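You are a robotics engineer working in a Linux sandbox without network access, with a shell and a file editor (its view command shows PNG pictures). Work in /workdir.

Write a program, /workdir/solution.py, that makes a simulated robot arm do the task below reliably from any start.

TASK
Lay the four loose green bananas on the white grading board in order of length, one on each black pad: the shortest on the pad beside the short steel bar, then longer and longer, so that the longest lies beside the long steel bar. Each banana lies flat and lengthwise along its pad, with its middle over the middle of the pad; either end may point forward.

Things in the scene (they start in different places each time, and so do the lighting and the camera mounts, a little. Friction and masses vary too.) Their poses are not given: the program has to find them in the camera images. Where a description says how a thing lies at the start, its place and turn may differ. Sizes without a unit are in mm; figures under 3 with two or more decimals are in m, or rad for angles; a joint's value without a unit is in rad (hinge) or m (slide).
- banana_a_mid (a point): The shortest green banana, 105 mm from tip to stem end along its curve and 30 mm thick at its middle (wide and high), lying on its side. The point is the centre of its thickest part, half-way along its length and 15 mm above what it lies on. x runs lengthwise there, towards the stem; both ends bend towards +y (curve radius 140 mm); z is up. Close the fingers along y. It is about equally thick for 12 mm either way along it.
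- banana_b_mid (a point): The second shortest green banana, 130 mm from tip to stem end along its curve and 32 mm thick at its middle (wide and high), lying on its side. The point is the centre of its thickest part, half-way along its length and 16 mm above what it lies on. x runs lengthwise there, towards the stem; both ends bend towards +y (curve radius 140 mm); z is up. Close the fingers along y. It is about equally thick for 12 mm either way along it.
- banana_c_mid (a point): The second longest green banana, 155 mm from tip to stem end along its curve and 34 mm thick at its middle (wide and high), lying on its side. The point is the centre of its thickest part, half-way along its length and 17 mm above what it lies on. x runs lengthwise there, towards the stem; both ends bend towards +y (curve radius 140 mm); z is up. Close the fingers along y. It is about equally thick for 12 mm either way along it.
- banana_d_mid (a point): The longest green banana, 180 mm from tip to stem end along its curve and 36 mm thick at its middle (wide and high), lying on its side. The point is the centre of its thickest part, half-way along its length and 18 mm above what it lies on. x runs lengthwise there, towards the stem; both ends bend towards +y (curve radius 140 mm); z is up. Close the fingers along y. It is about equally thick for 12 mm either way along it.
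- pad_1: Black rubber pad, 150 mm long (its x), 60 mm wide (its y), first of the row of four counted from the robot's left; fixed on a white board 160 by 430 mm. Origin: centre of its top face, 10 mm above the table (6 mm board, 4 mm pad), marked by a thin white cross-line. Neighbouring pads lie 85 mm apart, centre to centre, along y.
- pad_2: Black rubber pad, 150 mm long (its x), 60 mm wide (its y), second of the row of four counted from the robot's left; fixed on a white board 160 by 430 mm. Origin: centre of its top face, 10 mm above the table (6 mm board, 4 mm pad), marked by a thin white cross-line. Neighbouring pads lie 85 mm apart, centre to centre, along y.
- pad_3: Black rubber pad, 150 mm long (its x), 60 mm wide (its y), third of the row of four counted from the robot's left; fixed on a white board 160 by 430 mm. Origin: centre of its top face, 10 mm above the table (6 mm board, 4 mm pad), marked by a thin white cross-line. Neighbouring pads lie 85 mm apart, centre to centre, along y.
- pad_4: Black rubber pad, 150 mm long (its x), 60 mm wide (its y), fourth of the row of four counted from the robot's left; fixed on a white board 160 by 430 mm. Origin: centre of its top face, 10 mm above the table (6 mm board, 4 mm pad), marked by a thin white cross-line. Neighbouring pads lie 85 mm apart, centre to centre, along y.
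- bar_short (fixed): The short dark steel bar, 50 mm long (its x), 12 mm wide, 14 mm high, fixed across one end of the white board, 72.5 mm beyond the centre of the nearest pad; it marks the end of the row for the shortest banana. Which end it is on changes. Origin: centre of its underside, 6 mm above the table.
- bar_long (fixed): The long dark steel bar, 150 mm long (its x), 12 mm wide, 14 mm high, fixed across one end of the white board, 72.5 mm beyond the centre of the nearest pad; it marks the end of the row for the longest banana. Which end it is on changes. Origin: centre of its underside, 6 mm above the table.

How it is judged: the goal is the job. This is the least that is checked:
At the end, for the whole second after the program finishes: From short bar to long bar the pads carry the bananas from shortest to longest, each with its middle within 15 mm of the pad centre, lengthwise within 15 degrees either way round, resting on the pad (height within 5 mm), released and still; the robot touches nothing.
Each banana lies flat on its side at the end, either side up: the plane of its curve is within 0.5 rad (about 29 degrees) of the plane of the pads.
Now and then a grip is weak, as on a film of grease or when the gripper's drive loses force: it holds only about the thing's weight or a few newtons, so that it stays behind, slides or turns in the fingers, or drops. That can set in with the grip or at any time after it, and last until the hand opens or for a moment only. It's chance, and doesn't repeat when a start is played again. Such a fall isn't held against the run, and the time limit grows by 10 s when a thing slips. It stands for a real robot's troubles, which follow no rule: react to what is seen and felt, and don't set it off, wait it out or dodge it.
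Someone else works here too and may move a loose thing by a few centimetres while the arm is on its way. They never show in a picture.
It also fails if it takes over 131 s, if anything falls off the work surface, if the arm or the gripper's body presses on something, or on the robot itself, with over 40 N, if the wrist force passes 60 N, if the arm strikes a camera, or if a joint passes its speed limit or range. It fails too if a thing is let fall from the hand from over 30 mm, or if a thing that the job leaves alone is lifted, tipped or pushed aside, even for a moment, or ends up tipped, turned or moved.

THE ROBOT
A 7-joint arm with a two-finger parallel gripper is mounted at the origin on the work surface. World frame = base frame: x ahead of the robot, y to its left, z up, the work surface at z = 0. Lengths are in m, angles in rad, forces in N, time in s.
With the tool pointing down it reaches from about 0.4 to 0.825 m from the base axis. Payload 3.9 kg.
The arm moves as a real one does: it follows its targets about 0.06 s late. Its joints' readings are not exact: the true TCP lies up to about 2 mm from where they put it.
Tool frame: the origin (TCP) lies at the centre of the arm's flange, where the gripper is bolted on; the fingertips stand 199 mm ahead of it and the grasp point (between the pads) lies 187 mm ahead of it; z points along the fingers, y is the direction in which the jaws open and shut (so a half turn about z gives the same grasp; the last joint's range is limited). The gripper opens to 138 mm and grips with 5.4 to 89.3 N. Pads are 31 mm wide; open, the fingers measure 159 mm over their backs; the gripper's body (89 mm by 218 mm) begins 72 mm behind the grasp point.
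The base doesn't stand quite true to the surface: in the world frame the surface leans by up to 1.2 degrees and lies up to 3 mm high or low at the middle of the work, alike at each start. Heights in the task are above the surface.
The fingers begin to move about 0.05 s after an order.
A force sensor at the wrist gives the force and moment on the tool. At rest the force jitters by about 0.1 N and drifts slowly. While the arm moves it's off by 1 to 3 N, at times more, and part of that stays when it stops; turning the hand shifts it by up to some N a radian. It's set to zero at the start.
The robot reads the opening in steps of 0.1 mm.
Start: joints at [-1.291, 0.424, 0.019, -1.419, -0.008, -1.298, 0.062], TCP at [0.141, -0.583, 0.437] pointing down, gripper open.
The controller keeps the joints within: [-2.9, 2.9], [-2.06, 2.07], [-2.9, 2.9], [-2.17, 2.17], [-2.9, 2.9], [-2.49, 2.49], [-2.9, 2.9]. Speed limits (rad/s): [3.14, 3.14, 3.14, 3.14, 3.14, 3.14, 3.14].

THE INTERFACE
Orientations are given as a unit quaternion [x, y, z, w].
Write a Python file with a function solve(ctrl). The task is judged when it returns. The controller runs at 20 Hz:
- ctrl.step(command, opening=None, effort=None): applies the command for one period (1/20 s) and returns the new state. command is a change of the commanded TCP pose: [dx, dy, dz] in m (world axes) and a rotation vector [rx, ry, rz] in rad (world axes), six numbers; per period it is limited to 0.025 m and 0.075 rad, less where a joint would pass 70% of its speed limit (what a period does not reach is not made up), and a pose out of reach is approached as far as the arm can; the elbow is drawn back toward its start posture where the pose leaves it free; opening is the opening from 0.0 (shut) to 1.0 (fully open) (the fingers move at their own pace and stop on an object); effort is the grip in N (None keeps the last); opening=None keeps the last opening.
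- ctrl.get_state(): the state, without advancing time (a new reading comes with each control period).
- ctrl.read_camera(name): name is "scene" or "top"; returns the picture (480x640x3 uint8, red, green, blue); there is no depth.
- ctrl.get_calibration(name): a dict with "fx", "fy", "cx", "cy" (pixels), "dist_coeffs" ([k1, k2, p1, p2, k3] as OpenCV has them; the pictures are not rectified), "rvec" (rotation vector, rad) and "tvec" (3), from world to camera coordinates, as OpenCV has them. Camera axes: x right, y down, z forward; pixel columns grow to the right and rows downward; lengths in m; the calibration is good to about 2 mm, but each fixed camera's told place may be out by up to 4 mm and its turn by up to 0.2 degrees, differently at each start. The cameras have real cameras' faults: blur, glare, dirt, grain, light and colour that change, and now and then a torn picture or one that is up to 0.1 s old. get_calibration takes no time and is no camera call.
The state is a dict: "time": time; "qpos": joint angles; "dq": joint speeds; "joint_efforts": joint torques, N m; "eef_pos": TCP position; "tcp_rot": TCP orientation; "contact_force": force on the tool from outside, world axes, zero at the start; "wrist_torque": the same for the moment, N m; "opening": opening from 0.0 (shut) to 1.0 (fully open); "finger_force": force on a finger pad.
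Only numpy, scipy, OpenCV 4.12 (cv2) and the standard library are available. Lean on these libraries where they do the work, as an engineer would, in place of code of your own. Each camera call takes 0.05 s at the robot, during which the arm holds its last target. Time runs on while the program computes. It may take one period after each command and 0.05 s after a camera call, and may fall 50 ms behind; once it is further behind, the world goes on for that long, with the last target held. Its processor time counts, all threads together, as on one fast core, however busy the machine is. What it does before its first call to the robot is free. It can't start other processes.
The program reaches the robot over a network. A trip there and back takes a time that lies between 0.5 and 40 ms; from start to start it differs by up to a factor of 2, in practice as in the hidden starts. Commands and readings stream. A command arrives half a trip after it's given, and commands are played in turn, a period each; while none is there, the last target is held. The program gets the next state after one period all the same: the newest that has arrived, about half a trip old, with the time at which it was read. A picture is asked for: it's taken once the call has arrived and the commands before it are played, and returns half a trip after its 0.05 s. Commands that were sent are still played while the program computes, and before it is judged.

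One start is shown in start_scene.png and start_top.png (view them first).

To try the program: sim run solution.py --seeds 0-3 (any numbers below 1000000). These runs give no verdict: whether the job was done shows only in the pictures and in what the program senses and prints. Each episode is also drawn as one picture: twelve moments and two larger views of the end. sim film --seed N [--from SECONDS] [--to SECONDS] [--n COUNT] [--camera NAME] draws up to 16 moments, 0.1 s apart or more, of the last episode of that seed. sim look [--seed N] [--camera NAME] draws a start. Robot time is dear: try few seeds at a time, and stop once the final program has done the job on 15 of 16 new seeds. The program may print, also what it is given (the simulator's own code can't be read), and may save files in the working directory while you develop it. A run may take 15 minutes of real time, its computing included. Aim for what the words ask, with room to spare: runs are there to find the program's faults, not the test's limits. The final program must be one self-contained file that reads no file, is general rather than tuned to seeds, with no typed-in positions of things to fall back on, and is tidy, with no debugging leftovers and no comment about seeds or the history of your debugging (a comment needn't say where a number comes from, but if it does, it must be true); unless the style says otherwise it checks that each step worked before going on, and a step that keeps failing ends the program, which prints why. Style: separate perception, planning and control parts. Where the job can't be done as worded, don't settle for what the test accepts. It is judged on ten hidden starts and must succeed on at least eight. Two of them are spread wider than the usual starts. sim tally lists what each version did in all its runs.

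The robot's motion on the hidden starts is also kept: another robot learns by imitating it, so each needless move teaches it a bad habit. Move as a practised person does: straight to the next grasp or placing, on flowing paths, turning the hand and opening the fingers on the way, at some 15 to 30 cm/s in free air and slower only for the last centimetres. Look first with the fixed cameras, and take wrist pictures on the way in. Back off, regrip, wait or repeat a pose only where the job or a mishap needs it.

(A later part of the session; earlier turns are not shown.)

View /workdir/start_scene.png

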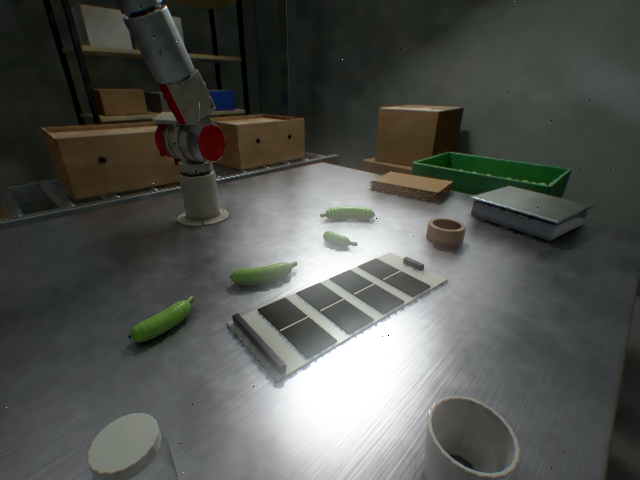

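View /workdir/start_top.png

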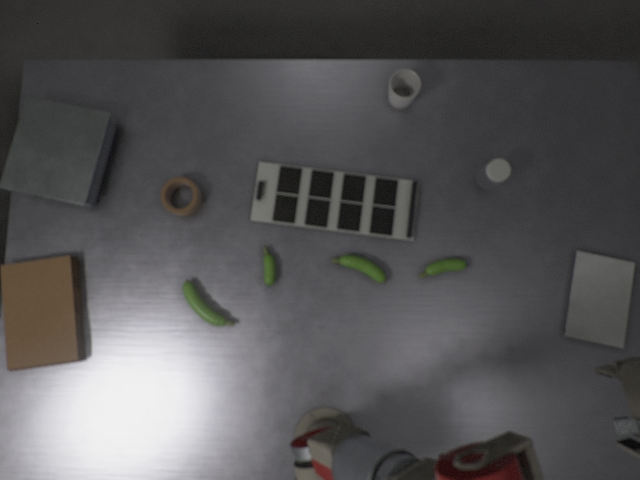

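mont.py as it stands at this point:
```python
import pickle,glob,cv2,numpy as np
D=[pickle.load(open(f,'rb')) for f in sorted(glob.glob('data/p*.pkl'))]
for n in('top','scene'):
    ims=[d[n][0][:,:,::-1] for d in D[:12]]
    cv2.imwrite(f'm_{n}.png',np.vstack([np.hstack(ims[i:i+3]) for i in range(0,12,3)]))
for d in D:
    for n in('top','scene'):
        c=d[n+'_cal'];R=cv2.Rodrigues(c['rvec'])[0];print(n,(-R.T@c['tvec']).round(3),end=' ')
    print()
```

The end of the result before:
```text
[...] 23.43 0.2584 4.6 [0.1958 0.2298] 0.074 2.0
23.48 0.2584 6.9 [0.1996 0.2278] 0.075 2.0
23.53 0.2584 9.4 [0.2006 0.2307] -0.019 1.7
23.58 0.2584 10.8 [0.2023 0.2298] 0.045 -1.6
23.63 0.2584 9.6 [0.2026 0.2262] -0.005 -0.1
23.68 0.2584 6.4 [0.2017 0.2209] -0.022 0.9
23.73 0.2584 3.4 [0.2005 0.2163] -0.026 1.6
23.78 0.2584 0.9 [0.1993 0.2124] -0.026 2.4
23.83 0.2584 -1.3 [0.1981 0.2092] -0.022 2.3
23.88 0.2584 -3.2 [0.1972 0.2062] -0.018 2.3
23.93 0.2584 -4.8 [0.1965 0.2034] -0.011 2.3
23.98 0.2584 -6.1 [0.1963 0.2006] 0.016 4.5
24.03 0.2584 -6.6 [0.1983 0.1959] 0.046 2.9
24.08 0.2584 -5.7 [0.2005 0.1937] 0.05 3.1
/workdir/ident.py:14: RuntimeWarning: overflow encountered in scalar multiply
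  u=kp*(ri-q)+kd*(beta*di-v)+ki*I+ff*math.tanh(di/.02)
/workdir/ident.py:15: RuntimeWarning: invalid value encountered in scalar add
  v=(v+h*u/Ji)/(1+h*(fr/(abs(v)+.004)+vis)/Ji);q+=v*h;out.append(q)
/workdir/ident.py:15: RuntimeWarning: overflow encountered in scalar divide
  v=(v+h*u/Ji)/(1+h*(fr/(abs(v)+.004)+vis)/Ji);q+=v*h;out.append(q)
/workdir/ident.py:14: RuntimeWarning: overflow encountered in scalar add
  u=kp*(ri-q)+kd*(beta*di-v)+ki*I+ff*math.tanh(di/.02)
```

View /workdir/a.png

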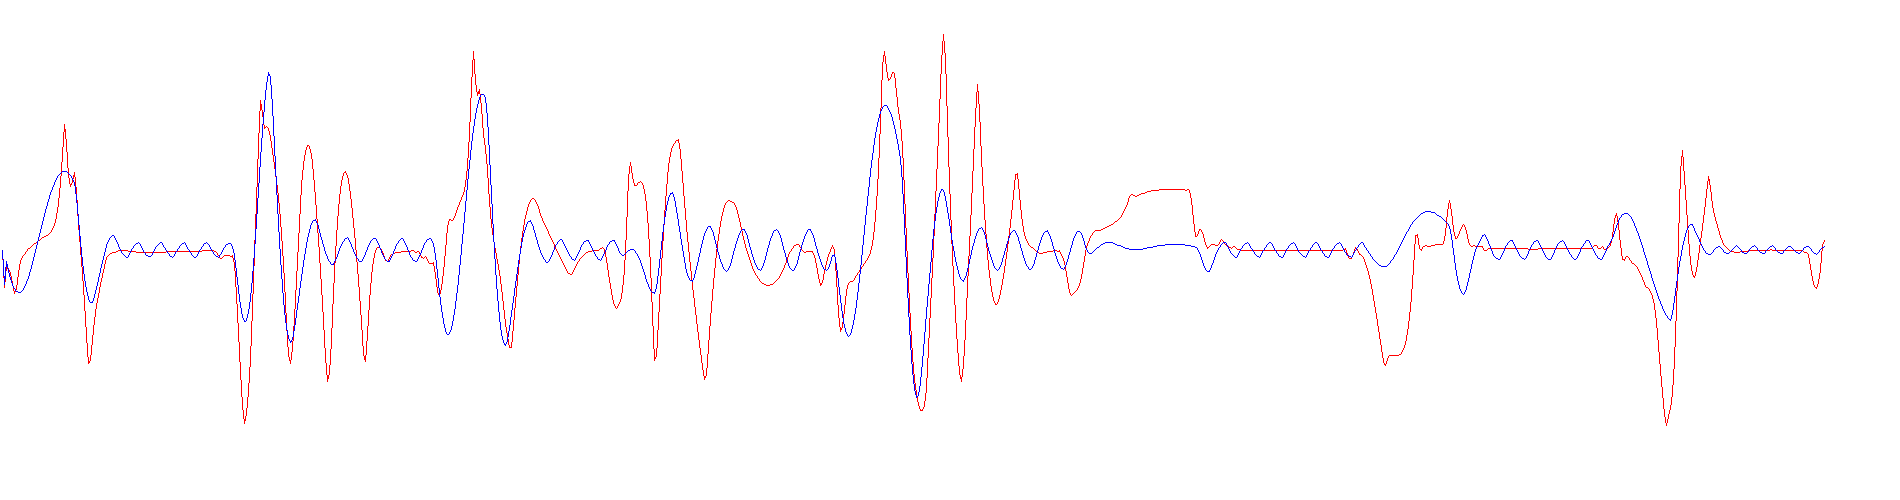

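```bash
cd /workdir; cat > probe3.py <<'E'
import numpy as np, cv2, pickle
from scipy.spatial.transform import Rotation as Ro
def mj(u): u=np.clip(u,0,1); return u**3*(10-15*u+6*u*u)
def ss(u): u=np.clip(u,0,1); return u*u*(3-2*u)
def solve(ctrl):
    s=ctrl.get_state(); log=[]
    P=s['eef_pos'].copy(); R=Ro.from_quat(s['tcp_rot']); C=P.copy(); H=[P.copy()]*3; ep=np.zeros(3); Y=-1.33
    off=np.array([0,-.0018,.0037]); corr=np.zeros(3)
    def down(y): return Ro.from_euler('z',y)*Ro.from_euler('x',np.pi)
    G=[0,0,0]
    def go(p,y):
        nonlocal P,R,s,C,ep,Y,corr
        e=s['eef_pos']-off-(.8*H[-2]+.2*H[-3])
        tg=np.array([-p[1],p[0],0]);tg/=np.linalg.norm(tg)
        u=-(G[0]*e+G[1]*(e-ep)/.05);ep=e
        corr=G[2]*corr+(1-G[2])*tg*np.clip(u@tg,-.012,.012)
        c=p+corr;r=down(y)
        s=ctrl.step(np.r_[c-C,(r*R.inv()).as_rotvec()]);C=c;P=np.array(p);R=r;Y=y;H.append(P)
        log.append((s['time'],e@tg,corr@tg,P[2],s['joint_efforts'][0]))
    def hop(x,y,yaw):
        p0,y0=P.copy(),Y;d=np.hypot(x-p0[0],y-p0[1]);T=max(1.875*d/.33,1.875*abs(yaw-y0)/1.3,.8)
        for t in np.arange(.05,T+.3+.8,.05):
            u=mj((t-.3)/T);z=p0[2]+(.39-p0[2])*ss(t/.75)-.09*ss((t-T+.1)/1.1)
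            go(np.array([p0[0]+(x-p0[0])*u,p0[1]+(y-p0[1])*u,z]),y0+(yaw-y0)*u)
        for _ in range(6):go(P,Y)
        print(G,np.round([l[1]*1e3 for l in log[-20::2]],1))
    hop(.45,-.25,-.5)
    for g in([0,0,0],[.7,0,0],[1.5,0,.6],[.6,.08,.4]):
        G[:]=g
        hop(.68,.05,0);hop(.45,.25,1.);hop(.68,-.1,0);hop(.45,-.25,-.5)
    pickle.dump(log,open('/workdir/sway.pkl','wb'))
E
sim run probe3.py --seeds 0; python3 - <<'E'
import pickle,cv2,numpy as np
L=np.array(pickle.load(open('sway.pkl','rb')));t=L[:,0]*1900/L[-1,0]
im=np.full((600,1900,3),255,'u1');cv2.line(im,(0,250),(1900,250),(0,0,0))
for y,c in((250-L[:,1]*2e4,(0,0,255)),(250-L[:,2]*2e4,(255,0,0)),(590-(L[:,3]-.3)*800,(0,128,0))):cv2.polylines(im,[np.c_[t,y].astype('i4')],False,c)
cv2.imwrite('a.png',im)
E
```

View /workdir/a.png

```text
seed 0: ran (58.46 s)
  peaks (forces smoothed over 0.04 s; joint_speed as a share of its limit): {'wrist_N': 16.41, 'joint_speed': 0.6}
  printed:
    [0, 0, 0] [ 0.2 -0.7 -1.6 -2.7 -4.  -3.8 -1.5 -0.2 -0.   0. ]
    [0, 0, 0] [ 0.6 -1.2 -2.  -2.1 -1.4 -0.6  0.   0.4  0.5  0.6]
    [0, 0, 0] [ 1.1  0.3  0.2  0.1  0.   0.  -0.1 -0.3 -0.2 -0.1]
    [0, 0, 0] [-0.1  0.7  1.   0.8  0.4  0.2  0.  -0.1 -0.1 -0.1]
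    [0, 0, 0] [-2.1 -1.  -0.5 -0.2 -0.2 -0.1 -0.1  0.1  0.2  0.1]
    [0.7, 0, 0] [ -4.4   1.    6.7   3.   -5.2  -9.    0.6  11.7   0.7 -13.7]
    [0.7, 0, 0] [-21.1   6.2   5.6 -21.4   8.6   1.8 -20.8  12.6  -3.3 -18.3]
    [0.7, 0, 0] [ 20.1   2.2 -20.8  14.   10.8 -22.    5.6  18.8 -17.1  -5.1]
    [0.7, 0, 0] [ -3.6  -6.9  22.1  -5.9  -2.8  21.1  -8.6   0.6  19.3 -10.9]
    [1.5, 0, 0.6] [ 16.3  -3.5  -9.1  10.9  23.4   4.  -12.1  -0.   20.6   9.8]
    [1.5, 0, 0.6] [ -4.4  15.3   8.7 -10.1  -3.6  16.9   5.9 -11.6  -1.2  18.2]
    [1.5, 0, 0.6] [ 23.6   6.9 -10.4  -3.9  19.8  15.9  -5.   -8.8  12.5  24.5]
    [1.5, 0, 0.6] [13.2 10.2 -7.  -4.1 17.8  9.6 -7.1 -0.2 19.8  7.9]
    [0.6, 0.08, 0.4] [22.7 -6.3 -3.1 21.4 -6.2 -4.3 20.2 -6.5 -5.  19.3]
    [0.6, 0.08, 0.4] [-13.1  14.6 -10.8  -1.4  12.3 -17.9   4.4   1.6 -16.4  14.1]
    [0.6, 0.08, 0.4] [ 14.5  10.  -13.4  13.   10.3 -13.2  12.7  10.8 -13.   12. ]
    [0.6, 0.08, 0.4] [ 12.4   2.5  -9.3  19.7  -2.3   0.7  18.3 -10.    9.4  11.2]
seed 0 drawn, picture: /workdir/pics/film_16_0.png
1 run
```

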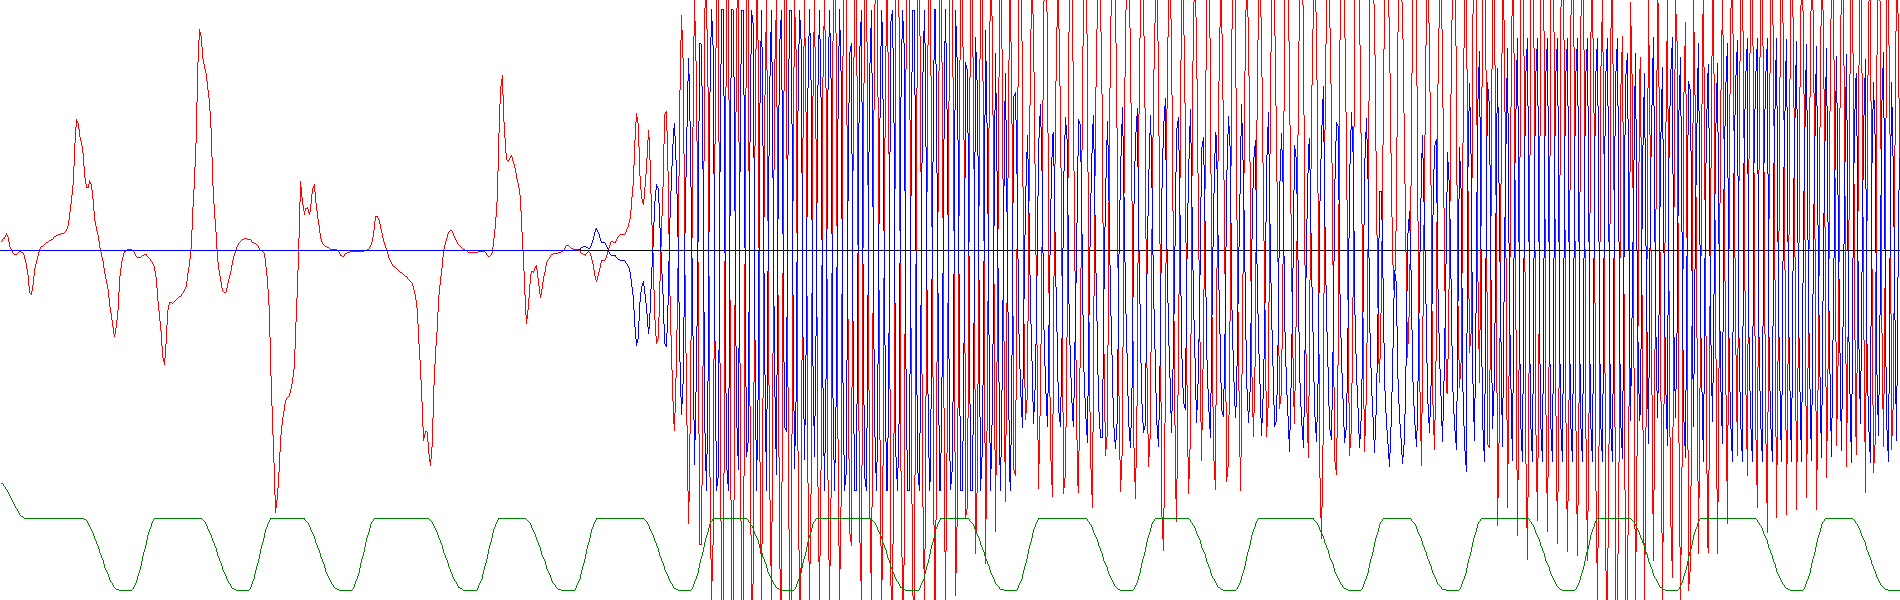

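```bash
cd /workdir; cat > part1.py <<'E'
"""Lay four green bananas on the pads of the grading board in order of length.

Perception fits models of the board and the bananas to the two fixed cameras,
planning chooses what to move next and how to hold it, and control moves the
arm on smooth arcs with a force guard.  All three work in the table frame: the
robot's base frame, levelled so that z is the height above the work surface.
Lengths are in m, angles in rad, forces in N.
"""
from dataclasses import dataclass, replace
from itertools import product

import cv2
import numpy as np
from scipy.interpolate import CubicHermiteSpline
from scipy.optimize import least_squares
from scipy.spatial.transform import Rotation

cv2.setNumThreads(1)

# Work surface in the base frame, measured by touching it with the fingertips.
TABLE_ORIGIN = np.array([0.0, 0.0, 0.0067])
TABLE_TILT = Rotation.from_euler("y", 0.0154)
WORK_RADII = (0.25, 0.92)       # things are looked for this far from the base

BANANA_SIZES = ((0.105, 0.015), (0.130, 0.016), (0.155, 0.017), (0.180, 0.018))
CURVE_RADIUS = 0.140
STEM_LENGTH = 0.018

PAD_OFFSETS = np.array([-1.5, -0.5, 0.5, 1.5]) * 0.085
PAD_HALF = np.array([0.075, 0.030])
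PAD_TOP = 0.010
BOARD_HALF = np.array([0.080, 0.215])
BAR_OFFSET = 0.200
BAR_TOP = 0.020

GRASP_DEPTH = 0.187             # flange to grasp point
TIP_DEPTH = 0.012               # grasp point to fingertips
MAX_OPENING = 0.138
FINGER_WIDTH = 0.031
FINGER_THICKNESS = 0.0105
PALM_HALF = (0.0445, 0.109)
PALM_DEPTH = 0.072              # gripper body to grasp point

UP = np.array([0.0, 0.0, 1.0])


class JobFailed(Exception):
    """A step keeps failing, so the job cannot be finished."""


def about_z(angle):
    return Rotation.from_rotvec(angle * UP)


def wrap(angle, period=2 * np.pi):
    return (angle + period / 2) % period - period / 2


def box_corners(xs, ys, zs):
    return np.array(list(product(xs, ys, zs)))


# =============================================================================
# Models
# =============================================================================

@dataclass(frozen=True, eq=False)
class Banana:
    rank: int                   # 0 is the shortest
    mid: np.ndarray
    yaw: float                  # direction of the stem at the middle
    side: int = 1               # +1 if the ends bend to the left of that
    pitch: float = 0.0

    @property
    def length(self):
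        return BANANA_SIZES[self.rank][0]

    @property
    def radius(self):
        return BANANA_SIZES[self.rank][1]

    @property
    def rotation(self):
        return Rotation.from_euler("ZY", [self.yaw, self.pitch])

    def spine(self, arc):
        """Points of the centre line at arc lengths from the middle."""
        angle = np.asarray(arc) / CURVE_RADIUS
        cy, sy = np.cos(self.yaw), np.sin(self.yaw)
        cp, sp = np.cos(self.pitch), np.sin(self.pitch)
        along = np.outer(np.sin(angle), [cy * cp, sy * cp, -sp])
        across = np.outer(1 - np.cos(angle), [-sy, cy, 0.0]) * self.side
        return self.mid + CURVE_RADIUS * (along + across)

    def body(self, count=25):
        """The green part as a chain of spheres: centres and radii."""
        u = np.linspace(-1, 1, count)
        radii = self.radius * (1 - TAPER * np.abs(u) ** POWER)
        half = (self.length - STEM_LENGTH) / 2 - radii[0] - SHORT
        return self.spine(u * half - STEM_LENGTH / 2), radii

    def stem(self):
        return self.spine(self.length / 2 - STEM_LENGTH * np.array([0.25, 0.5]))

    def solid(self):
        """Spheres that cover the body and the stem."""
        centres, radii = self.body()
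        return np.vstack([centres, self.stem()]), np.r_[radii, 0.005, 0.005]

    def turned_over(self):
        """The banana that has the same green body but its stem at the other end."""
        turn = -self.side * STEM_LENGTH / CURVE_RADIUS
        return Banana(self.rank, self.spine([-STEM_LENGTH])[0],
                      wrap(self.yaw + turn + np.pi), -self.side, -self.pitch)

TAPER,POWER,SHORT=0.25,3,0.0

@dataclass(frozen=True, eq=False)
class Board:
    centre: np.ndarray
    yaw: float                  # direction of the pads' length

    def to_table(self, points):
        return self.centre + about_z(self.yaw).apply(points)

    def pad(self, rank):
        """Centre of a pad; the board's y axis points to the long bar."""
        return self.to_table([0.0, PAD_OFFSETS[rank], PAD_TOP])

    def height(self, points, margin=0.0, bars=False):
        """Height of what lies under the points: table, board or bar."""
        x, y, _ = about_z(-self.yaw).apply(np.atleast_2d(points) - self.centre).T
        on_board = (abs(x) < BOARD_HALF[0] + margin) & (abs(y) < BOARD_HALF[1] + margin)
        on_bar = (bars & (abs(abs(y) - BAR_OFFSET) < 0.006 + margin)
                  & (abs(x) < np.where(y > 0, 0.075, 0.025) + margin))
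        return np.where(on_bar, BAR_TOP, on_board * PAD_TOP)

    def rest(self, banana):
        """The banana laid flat on whatever is under its middle."""
        z = self.height(banana.mid)[0] + banana.radius
        return replace(banana, mid=np.r_[banana.mid[:2], z], pitch=0.0)


# =============================================================================
# Perception
# =============================================================================

class Camera:
    """A calibrated camera in the table frame."""

    def __init__(self, calibration):
        c = calibration
        self.matrix = np.array([[c["fx"], 0, c["cx"]], [0, c["fy"], c["cy"]], [0, 0, 1.0]])
        self.distortion = np.asarray(c["dist_coeffs"], float)
        to_camera = Rotation.from_rotvec(np.ravel(c["rvec"]))
        self.rotation = to_camera * TABLE_TILT
        self.place = TABLE_TILT.inv().apply(
            -to_camera.inv().apply(np.ravel(c["tvec"])) - TABLE_ORIGIN)

    def nudged(self, change):
        """A copy shifted by change[:3] and turned by change[3:]."""
        other = copy(self)
        other.place = self.place + change[:3]
        other.rotation = Rotation.from_rotvec(change[3:]) * self.rotation
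        return other

    def project(self, points):
        """Pixels of the points, and pixels per metre at each of them."""
        local = self.rotation.apply(np.reshape(points, (-1, 3)) - self.place)
        local[:, 2] = np.maximum(local[:, 2], 0.02)
        pixels = cv2.projectPoints(local, np.zeros(3), np.zeros(3), self.matrix, self.distortion)[0]
        return pixels.reshape(-1, 2), self.matrix[0, 0] / local[:, 2]

    def rays(self, pixels):
        if len(pixels) == 0:
            return np.empty((0, 3))
        flat = cv2.undistortPoints(np.asarray(pixels, float).reshape(-1, 1, 2),
                                   self.matrix, self.distortion).reshape(-1, 2)
        rays = self.rotation.inv().apply(np.c_[flat, np.ones(len(flat))])
        return rays / np.linalg.norm(rays, axis=1, keepdims=True)

    def on_plane(self, pixels, z):
        rays = self.rays(pixels)
        return self.place + rays * ((z - self.place[2]) / np.minimum(rays[:, 2:], -1e-3))

    def rectify(self, image, board, xs, ys, z):
        """The image resampled on a grid in the board's frame."""
        pixels, _ = self.project(board.to_table(box_corners(xs, ys, [z])))
        grid = pixels.reshape(len(xs), len(ys), 2).astype(np.float32)
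        return cv2.remap(image, grid, None, cv2.INTER_LINEAR, borderMode=cv2.BORDER_REPLICATE)

    def work_area(self, shape):
        """Mask of the pixels in which a banana within reach can appear."""
        angles = np.linspace(-1.35, 1.35, 28)
        arc = np.c_[np.cos(angles), np.sin(angles), np.zeros_like(angles)]
        rows, cols = np.mgrid[2:shape[0]:4, 2:shape[1]:4]
        points = self.on_plane(np.c_[cols.ravel(), rows.ravel()], 0.02)
        reach = np.hypot(points[:, 0], points[:, 1])
        inside = (reach > WORK_RADII[0]) & (reach < WORK_RADII[1]) & (points[:, 0] > 0.05)
        return cv2.resize(inside.reshape(rows.shape).astype(np.uint8), shape[1::-1],
                          interpolation=cv2.INTER_NEAREST) > 0


def sample(image, pixels, outside=0):
    """Values of an image at the nearest pixels."""
    col, row = np.round(pixels).astype(int).T
    inside = (col >= 0) & (col < image.shape[1]) & (row >= 0) & (row < image.shape[0])
    return np.where(inside, image[row * inside, col * inside], outside)


def ray_gaps(place, rays, banana):
    """By how much each ray passes outside the banana's body (negative: through it)."""
    centres, radii = banana.body()
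    centres = centres - place
    squared = np.sum(centres ** 2, axis=1) - (rays @ centres.T) ** 2
    return np.min(np.sqrt(np.maximum(squared, 0)) - radii, axis=1)


class View:
    """One picture, reduced to its banana-green regions and their outlines."""

    def __init__(self, camera, image, area, robot_parts):
        self.camera = camera
        smooth = cv2.GaussianBlur(image.astype(np.float32), (5, 5), 0.8)
        table = smooth[::6, ::6][area[::6, ::6]] + 1
        balance = np.median(table / table[:, 1:2], axis=0)
        r, g, b = (channel / gain for channel, gain in zip(cv2.split(smooth), balance))
        self.yellow = (np.minimum(r, g) - b) / (g + 60)
        green = np.minimum(np.minimum(g - b, 2.5 * (g - r)), 3 * (r - b)) / (g + 60) * area

        # Reflections in the table are fainter than the banana beside them.
        peaks = cv2.blur(green, (5, 5))
        floor = max(0.3 * peaks.max(), 0.06)
        level = green - np.maximum(0.5 * cv2.dilate(peaks, np.ones((25, 25), np.uint8)), floor)
        mask = cv2.morphologyEx((level > 0).astype(np.uint8), cv2.MORPH_OPEN, np.ones((3, 3), np.uint8))
        self.green = mask > 0

        hidden = np.zeros_like(mask)
        for part in robot_parts:
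            pixels = np.clip(camera.project(part)[0], -4000, 4000)
            cv2.fillConvexPoly(hidden, cv2.convexHull(pixels.astype(np.int32)), 1)
        self.hidden = (cv2.dilate(hidden, np.ones((5, 5), np.uint8)) > 0) & ~self.green
        self.hidden[[0, -1]] = self.hidden[:, [0, -1]] = True

        contours = cv2.findContours(mask, cv2.RETR_EXTERNAL, cv2.CHAIN_APPROX_NONE)[0]
        edge = np.vstack([np.empty((0, 1, 2), int), *contours])[:, 0]
        beside_hidden = cv2.dilate(self.hidden.astype(np.uint8), np.ones((5, 5), np.uint8))
        edge = edge[sample(beside_hidden, edge) == 0]
        slope = np.c_[sample(green, edge + (1, 0)) - sample(green, edge - (1, 0)),
                      sample(green, edge + (0, 1)) - sample(green, edge - (0, 1))] / 2
        shift = -slope * (sample(level, edge) / (np.sum(slope ** 2, axis=1) + 1e-6))[:, None]
        self.outline = camera.rays(edge + np.clip(shift, -1, 1))

    def gaps(self, pixels, bananas):
        """Each pixel's distance from the nearest of the bananas' silhouettes."""
        rays = self.camera.rays(pixels)
        return np.min([np.ones(len(rays)), *(ray_gaps(self.camera.place, rays, b) for b in bananas)], axis=0)

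    def outline_near(self, banana, others, reach):
        """Outline rays that are within reach of the banana and belong to no other."""
        gaps = ray_gaps(self.camera.place, self.outline, banana)
        rays, gaps = self.outline[gaps < reach], gaps[gaps < reach]
        keep = np.ones(len(rays), bool)
        for other in others:
            keep &= ray_gaps(self.camera.place, rays, other) > np.minimum(abs(gaps), 0.004)
        return rays[keep]

    def compare(self, banana, others):
        """Shares of the silhouette: (open to view, not green in it, green around it)."""
        pixels, scale = self.camera.project(banana.body(7)[0])
        border = (banana.radius + 0.014) * scale.max()
        step = max(1.0, 0.0025 * scale.mean())
        low, high = pixels.min(axis=0) - border, pixels.max(axis=0) + border
        grid = np.mgrid[low[0]:high[0]:step, low[1]:high[1]:step].reshape(2, -1).T.round()
        gaps = self.gaps(grid, [banana])
        grid, gaps = grid[gaps < 0.012], gaps[gaps < 0.012]
        clear = ~sample(self.hidden, grid, True) & (self.gaps(grid, others) > 0.002)
        green = sample(self.green, grid, False)
        counts = [clear & (gaps < 0), clear & (gaps < -0.002) & ~green, clear & (gaps > 0.002) & green]
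        return np.sum(counts, axis=1) / max(np.sum(gaps < 0), 1)


MIN_VISIBLE = 0.4               # share of a silhouette needed to judge it
GOOD_MATCH = 0.10
FAIR_MATCH = 0.30


def mismatch(views, banana, others):
    """Share of the silhouettes that contradicts the pictures; None if it is hidden."""
    shares = np.array([view.compare(banana, others) for view in views])
    if shares[:, 0].max() < MIN_VISIBLE:
        return None
    visible, missing, excess = shares.sum(axis=0)
    return (missing + excess) / visible


def fit_banana(views, banana, others):
    """Fit a banana to the outlines near it.  Height and pitch need two views."""
    for reach, loss in ((0.016, "soft_l1"), (0.006, "cauchy")):
        outlines = [(view.camera.place, view.outline_near(banana, others, reach)) for view in views]
        outlines = [(place, rays) for place, rays in outlines if len(rays) >= 15]
        if not outlines:
            break
        start, stereo = banana, len(outlines) > 1

        def moved(p):
            lift, tip = p[4:] if stereo else (0.0, 0.0)
            return replace(start, mid=start.mid + (p[0], p[1], lift),
                           yaw=start.yaw + p[2] / 0.05, pitch=start.pitch + tip / 0.05)

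        def residuals(p):
            trial, swell = moved(p), p[3]
            gaps = [ray_gaps(place, rays, trial) - swell for place, rays in outlines]
            return np.concatenate([*gaps, 0.1 * p, [3 * swell]])

        result = least_squares(residuals, np.zeros(6 if stereo else 4), loss=loss, f_scale=0.0015,
                               x_scale=0.005, ftol=3e-3, max_nfev=12)
        banana = moved(result.x)
    return banana


def guess_poses(views, board, template, known, count=2):
    """Likely poses of a banana among the green that the known ones leave unexplained."""
    spots, depths = [], []
    for view in views:
        rows, cols = np.nonzero(view.green)
        free = view.gaps(np.c_[cols, rows], known) > 0.002
        mask = np.zeros(view.green.shape, np.uint8)
        mask[rows[free], cols[free]] = 1
        depth = cv2.distanceTransform(mask, cv2.DIST_L2, 3)
        depths.append(np.where(view.hidden, np.nan, depth - cv2.distanceTransform(1 - mask, cv2.DIST_L2, 3)))
        pixels = np.c_[cols[free], rows[free]]
        points = view.camera.on_plane(pixels, template.radius + PAD_TOP / 2)
        spots.append(points[sample(depth, pixels) > 0.008 * view.camera.project(points)[1]]
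                     if len(points) else points)
    spots = np.unique(np.round(np.vstack(spots)[:, :2] / 0.008), axis=0)[:600] * 0.008
    if len(spots) == 0:
        return []
    spots = np.c_[spots, np.zeros(len(spots))]
    spots[:, 2] = board.height(spots) + template.radius

    # The centre line should lie deep in the green, and the points past its ends outside it.
    yaws = np.arange(24) * np.pi / 12
    origin = replace(template, mid=np.zeros(3), yaw=0.0, pitch=0.0)
    centres, radii = origin.body(7)
    ends = origin.spine([-origin.length / 2 - 0.008, origin.length / 2 - STEM_LENGTH + 0.008])
    probes = np.array([about_z(yaw).apply(np.vstack([centres, ends])) for yaw in yaws])
    points = spots[:, None, None] + probes
    cost = 0.0
    for view, depth in zip(views, depths):
        pixels, scale = view.camera.project(points)
        inside = (sample(depth, pixels, np.nan) / scale).reshape(points.shape[:3])
        error = np.concatenate([radii - inside[..., :-2], 0.5 * inside[..., -2:] + 0.002], axis=-1)
        cost = cost + np.nan_to_num(np.clip(error, 0, 0.02), nan=0.007).sum(axis=-1)

    guesses = []
    for _ in range(count):
        i, j = np.unravel_index(np.argmin(cost), cost.shape)
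        guesses.append(replace(origin, mid=spots[i], yaw=yaws[j]))
        cost[np.ix_(np.linalg.norm(spots - spots[i], axis=1) < 0.03, abs(wrap(yaws - yaws[j])) < 1.0)] = np.inf
    return guesses


def orient_by_stem(view, banana):
    """Turn the banana over if its yellowish stem clearly shows at the other end."""
    other = banana.turned_over()
    here, there = (view.camera.project(b.stem())[0] for b in (banana, other))
    both = np.vstack([here, there])
    if sample(view.hidden, both, True).any():
        return banana
    shows_here, shows_there = (sample(view.yellow, p).mean() for p in (here, there))
    return other if shows_there > max(2 * shows_here, shows_here + 0.05) else banana


def search_bananas(views, board, wanted, known):
    """Find the wanted bananas anywhere, surest first.  Returns those found."""
    wanted, found = list(wanted), []
    while wanted:
        trials = []
        for template in wanted:
            for guess in guess_poses(views, board, template, known + found):
                banana = fit_banana(views, guess, known + found)
                score = mismatch(views, banana, known + found)
                if score is not None and score < FAIR_MATCH:
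                    trials.append((score, banana))
        if not trials:
            break
        best = min(trials, key=lambda trial: trial[0])[1]
        found.append(best)
        wanted = [b for b in wanted if b.rank != best.rank]
    return found


def pad_pattern(x, y, offsets):
    """True where pads at these offsets are black, in the board's frame."""
    across = np.min([abs(y - offset) for offset in offsets], axis=0)
    return (abs(x) < PAD_HALF[0]) & (abs(x) > 0.0015) & (across < PAD_HALF[1])


def search_board(camera, brightness):
    """Rough pose of the row of pads, by correlation at every turn."""
    cell = 0.005
    xs, ys = np.arange(0.25, 1.0, cell), np.arange(-0.65, 0.65, cell)
    plan = camera.rectify(brightness, Board(np.zeros(3), 0.0), xs, ys, PAD_TOP)
    u, v = np.mgrid[-40:41, -40:41] * cell
    best = (-np.inf, None)
    for yaw in np.radians(np.arange(-90, 90, 4)):
        x, y = u * np.cos(yaw) + v * np.sin(yaw), v * np.cos(yaw) - u * np.sin(yaw)
        black = pad_pattern(x, y, PAD_OFFSETS)
        white = ~black & (abs(x) < PAD_HALF[0]) & (abs(y) < 0.180)
        score = cv2.filter2D(plan, -1, (white / white.sum() - black / black.sum()).astype(np.float32))
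        i, j = np.unravel_index(np.argmax(score), score.shape)
        if score[i, j] > best[0]:
            best = (score[i, j], Board(np.array([xs[i], ys[j], 0.0]), yaw))
    return best[1]


def measure_pads(camera, brightness, board):
    """Centres of the four pads as this camera sees them, and the worst correlation."""
    cell, slack = 0.001, 18
    x, y = np.mgrid[-78:79, -41:42] * cell
    template = cv2.GaussianBlur(1 - pad_pattern(x, y, [0.0]).astype(np.float32), (0, 0), 2)
    xs, ys = (np.arange(-(n // 2) - slack, n // 2 + slack + 1) * cell for n in template.shape)
    centres, worst = [], 1.0
    for offset in PAD_OFFSETS:
        patch = camera.rectify(brightness, board, xs, ys + offset, PAD_TOP - 0.001)
        score = cv2.matchTemplate(np.exp(patch), template, cv2.TM_CCOEFF_NORMED)
        _, peak, _, (j, i) = cv2.minMaxLoc(score)
        centres.append(board.to_table([(i - slack) * cell, offset + (j - slack) * cell, PAD_TOP - 0.001]))
        worst = min(worst, peak)
    return np.array(centres), worst


def board_through(pads):
    row = PAD_OFFSETS @ pads
    return Board(np.r_[pads[:, :2].mean(axis=0), 0.0], np.arctan2(-row[0], row[1]))


def face_long_bar(cameras, brightness, board):
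    """Turn the board's frame so that y points to the long bar, the one that reaches the corners."""
    xs = np.r_[-0.068:-0.042:0.002, 0.044:0.070:0.002]
    ys = np.arange(BAR_OFFSET - 0.030, BAR_OFFSET + 0.008, 0.002)
    left, right = (sum(np.median(camera.rectify(brightness[name], board, xs, sign * ys, BAR_TOP - 0.007), axis=0).std()
                       for name, camera in cameras.items()) for sign in (1, -1))
    DBG.append((left,right))
    if max(left, right) < 1.5 * min(left, right):
        return None
    return board if left > right else replace(board, yaw=board.yaw + np.pi)

DBG=[]
def align_cameras(cameras, sightings, spreads):
    """Shift the cameras, within their stated errors, until they agree on common points.

    sightings gives each camera's estimate of the same points, whose heights are known.
    """
    names = list(cameras)
    pixels = {name: cameras[name].project(sightings[name])[0] for name in names}
    heights = sightings[names[0]][:, 2:]
    error = np.repeat([0.0023, 0.002], 3)

    def adjusted(p):
        return {name: cameras[name].nudged(change * error) for name, change in zip(names, p.reshape(2, 6))}

    def residuals(p):
        a, b = (camera.on_plane(pixels[name], heights) for name, camera in adjusted(p).items())
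        return np.r_[((a - b)[:, :2] / spreads[:, None]).ravel(), p]

    return adjusted(least_squares(residuals, np.zeros(12), loss="soft_l1", f_scale=2.0, ftol=1e-3).x)
E
sed -i 's/^from dataclasses/from copy import copy\nfrom dataclasses/' part1.py
cat > t1.py <<'E'
import pickle,glob,time
import part1
from part1 import *
D=[pickle.load(open(f,'rb')) for f in sorted(glob.glob('data/p*.pkl'))]
OUT=[];crops=[]
for d in D:
    t0=time.process_time()
    cams={n:Camera(d[n+'_cal']) for n in('top','scene')}
    ims={n:np.median(d[n],axis=0).astype('f4') for n in cams}
    print('tear',[[round(float(np.abs(cv2.blur(i-ims[n],(15,5))).max()),0) for i in d[n]] for n in cams])
    br={n:np.log(ims[n].mean(2)+10) for n in cams}
    b=search_board(cams['top'],br['top']);t1=time.process_time()
    b=board_through(measure_pads(cams['top'],br['top'],b)[0])
    pads={n:measure_pads(cams[n],br[n],b) for n in cams}
    b=face_long_bar(cams,br,b);t2=time.process_time()
    V={n:View(cams[n],ims[n],cams[n].work_area(ims[n].shape),[]) for n in cams};t3=time.process_time()
    B=search_bananas([V['top']],b,[Banana(k,np.zeros(3),0) for k in range(4)],[]);t4=time.process_time()
    B.sort(key=lambda x:x.rank)
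    print(b.centre.round(3),round(b.yaw,2),np.round(DBG[-1],2),[round(pads[n][1],2) for n in cams],((pads['scene'][0]-pads['top'][0])[:,:2]*1e3).round(1).ravel(),np.diff([t0,t1,t2,t3,t4]).round(2))
    S=[]
    for x in B:
        o=[y for y in B if y is not x];s=fit_banana([V['scene']],x,o);S.append(s)
        print('   ',x.rank,x.mid.round(3),round(np.hypot(*x.mid[:2]),3),round(mismatch([V['top']],x,o),3),'scene',((s.mid-x.mid)*1e3).round(1),round(np.degrees(s.yaw-x.yaw),1),round(mismatch([V['scene']],s,o),3),'stem',[round(sample(V['top'].yellow,cams['top'].project(q.stem())[0]).mean(),2) for q in(x,x.turned_over())])
        for n,q in(('top',x),('scene',s)):
            xs=np.arange(-.1,.1,.0005);ys=np.arange(-.03,.06,.0005);fr=Board(q.mid*[1,1,0],q.yaw)
            c=cams[n].rectify(ims[n],fr,xs,ys,q.mid[2]);c=(c*200/np.percentile(c,98)).clip(0,255).astype('u1')
            if n=='top':
                P=box_corners(xs,ys,[0]);cs,rs=replace(q,mid=np.zeros(3),yaw=0).body()
                m=(np.min(np.linalg.norm(P[:,None]-cs,axis=2)-rs,1)<0).reshape(c.shape[:2]).astype('u1')
                cv2.drawContours(c,cv2.findContours(m,0,1)[0],-1,(255,0,0))
            for e in replace(q,mid=np.zeros(3),yaw=0).spine([-q.length/2,0,q.length/2]): cv2.circle(c,(int((e[1]+.03)/.0005),int((e[0]+.1)/.0005)),2,(255,0,255),-1)
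            crops.append(c)
    OUT.append((V,B,S))
cv2.imwrite('a.png',np.vstack([np.hstack(crops[8*i:8*i+8]) for i in(1,7,11,12)])[:,:,::-1])
pickle.dump(OUT,open('fits.pkl','wb'))
E
OMP_NUM_THREADS=1 python3 t1.py
```

View /workdir/a.png

```text
tear [[2.0, 4.0, 3.0], [19.0, 34.0, 27.0]]
[ 0.666 -0.077  0.   ] -0.15 [0.58 0.02] [0.96, 0.88] [-6.5 -3.1 -7.5 -2.9 -6.5 -3.1 -6.4 -2.1] [0.31 0.21 0.03 0.4 ]
    0 [ 0.54  -0.014  0.015] 0.54 0.006 scene [-10.4   0.3   0. ] -1.1 0.017 stem [np.float32(0.07), np.float32(-0.0)]
    1 [ 0.429 -0.219  0.016] 0.481 0.006 scene [-10.1  -1.    0. ] -1.6 0.0 stem [np.float32(0.12), np.float32(-0.0)]
    2 [ 0.429 -0.034  0.017] 0.431 0.051 scene [-15.3  16.3   0. ] -8.6 0.046 stem [np.float32(0.11), np.float32(0.05)]
    3 [0.317 0.278 0.018] 0.421 0.217 scene [-12.3   4.3   0. ] -4.2 0.199 stem [np.float32(0.0), np.float32(0.0)]
tear [[6.0, 5.0, 4.0], [10.0, 9.0, 7.0]]
Traceback (most recent call last):
  File "/workdir/t1.py", line 17, in <module>
    B=search_bananas([V['top']],b,[Banana(k,np.zeros(3),0) for k in range(4)],[]);t4=time.process_time()
  File "/workdir/part1.py", line 383, in search_bananas
    for guess in guess_poses(views, board, template, known + found):
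                 ~~~~~~~~~~~^^^^^^^^^^^^^^^^^^^^^^^^^^^^^^^^^^^^^^^
  File "/workdir/part1.py", line 342, in guess_poses
    spots[:, 2] = board.height(spots) + template.radius
                  ^^^^^^^^^^^^
AttributeError: 'NoneType' object has no attribute 'height'
```

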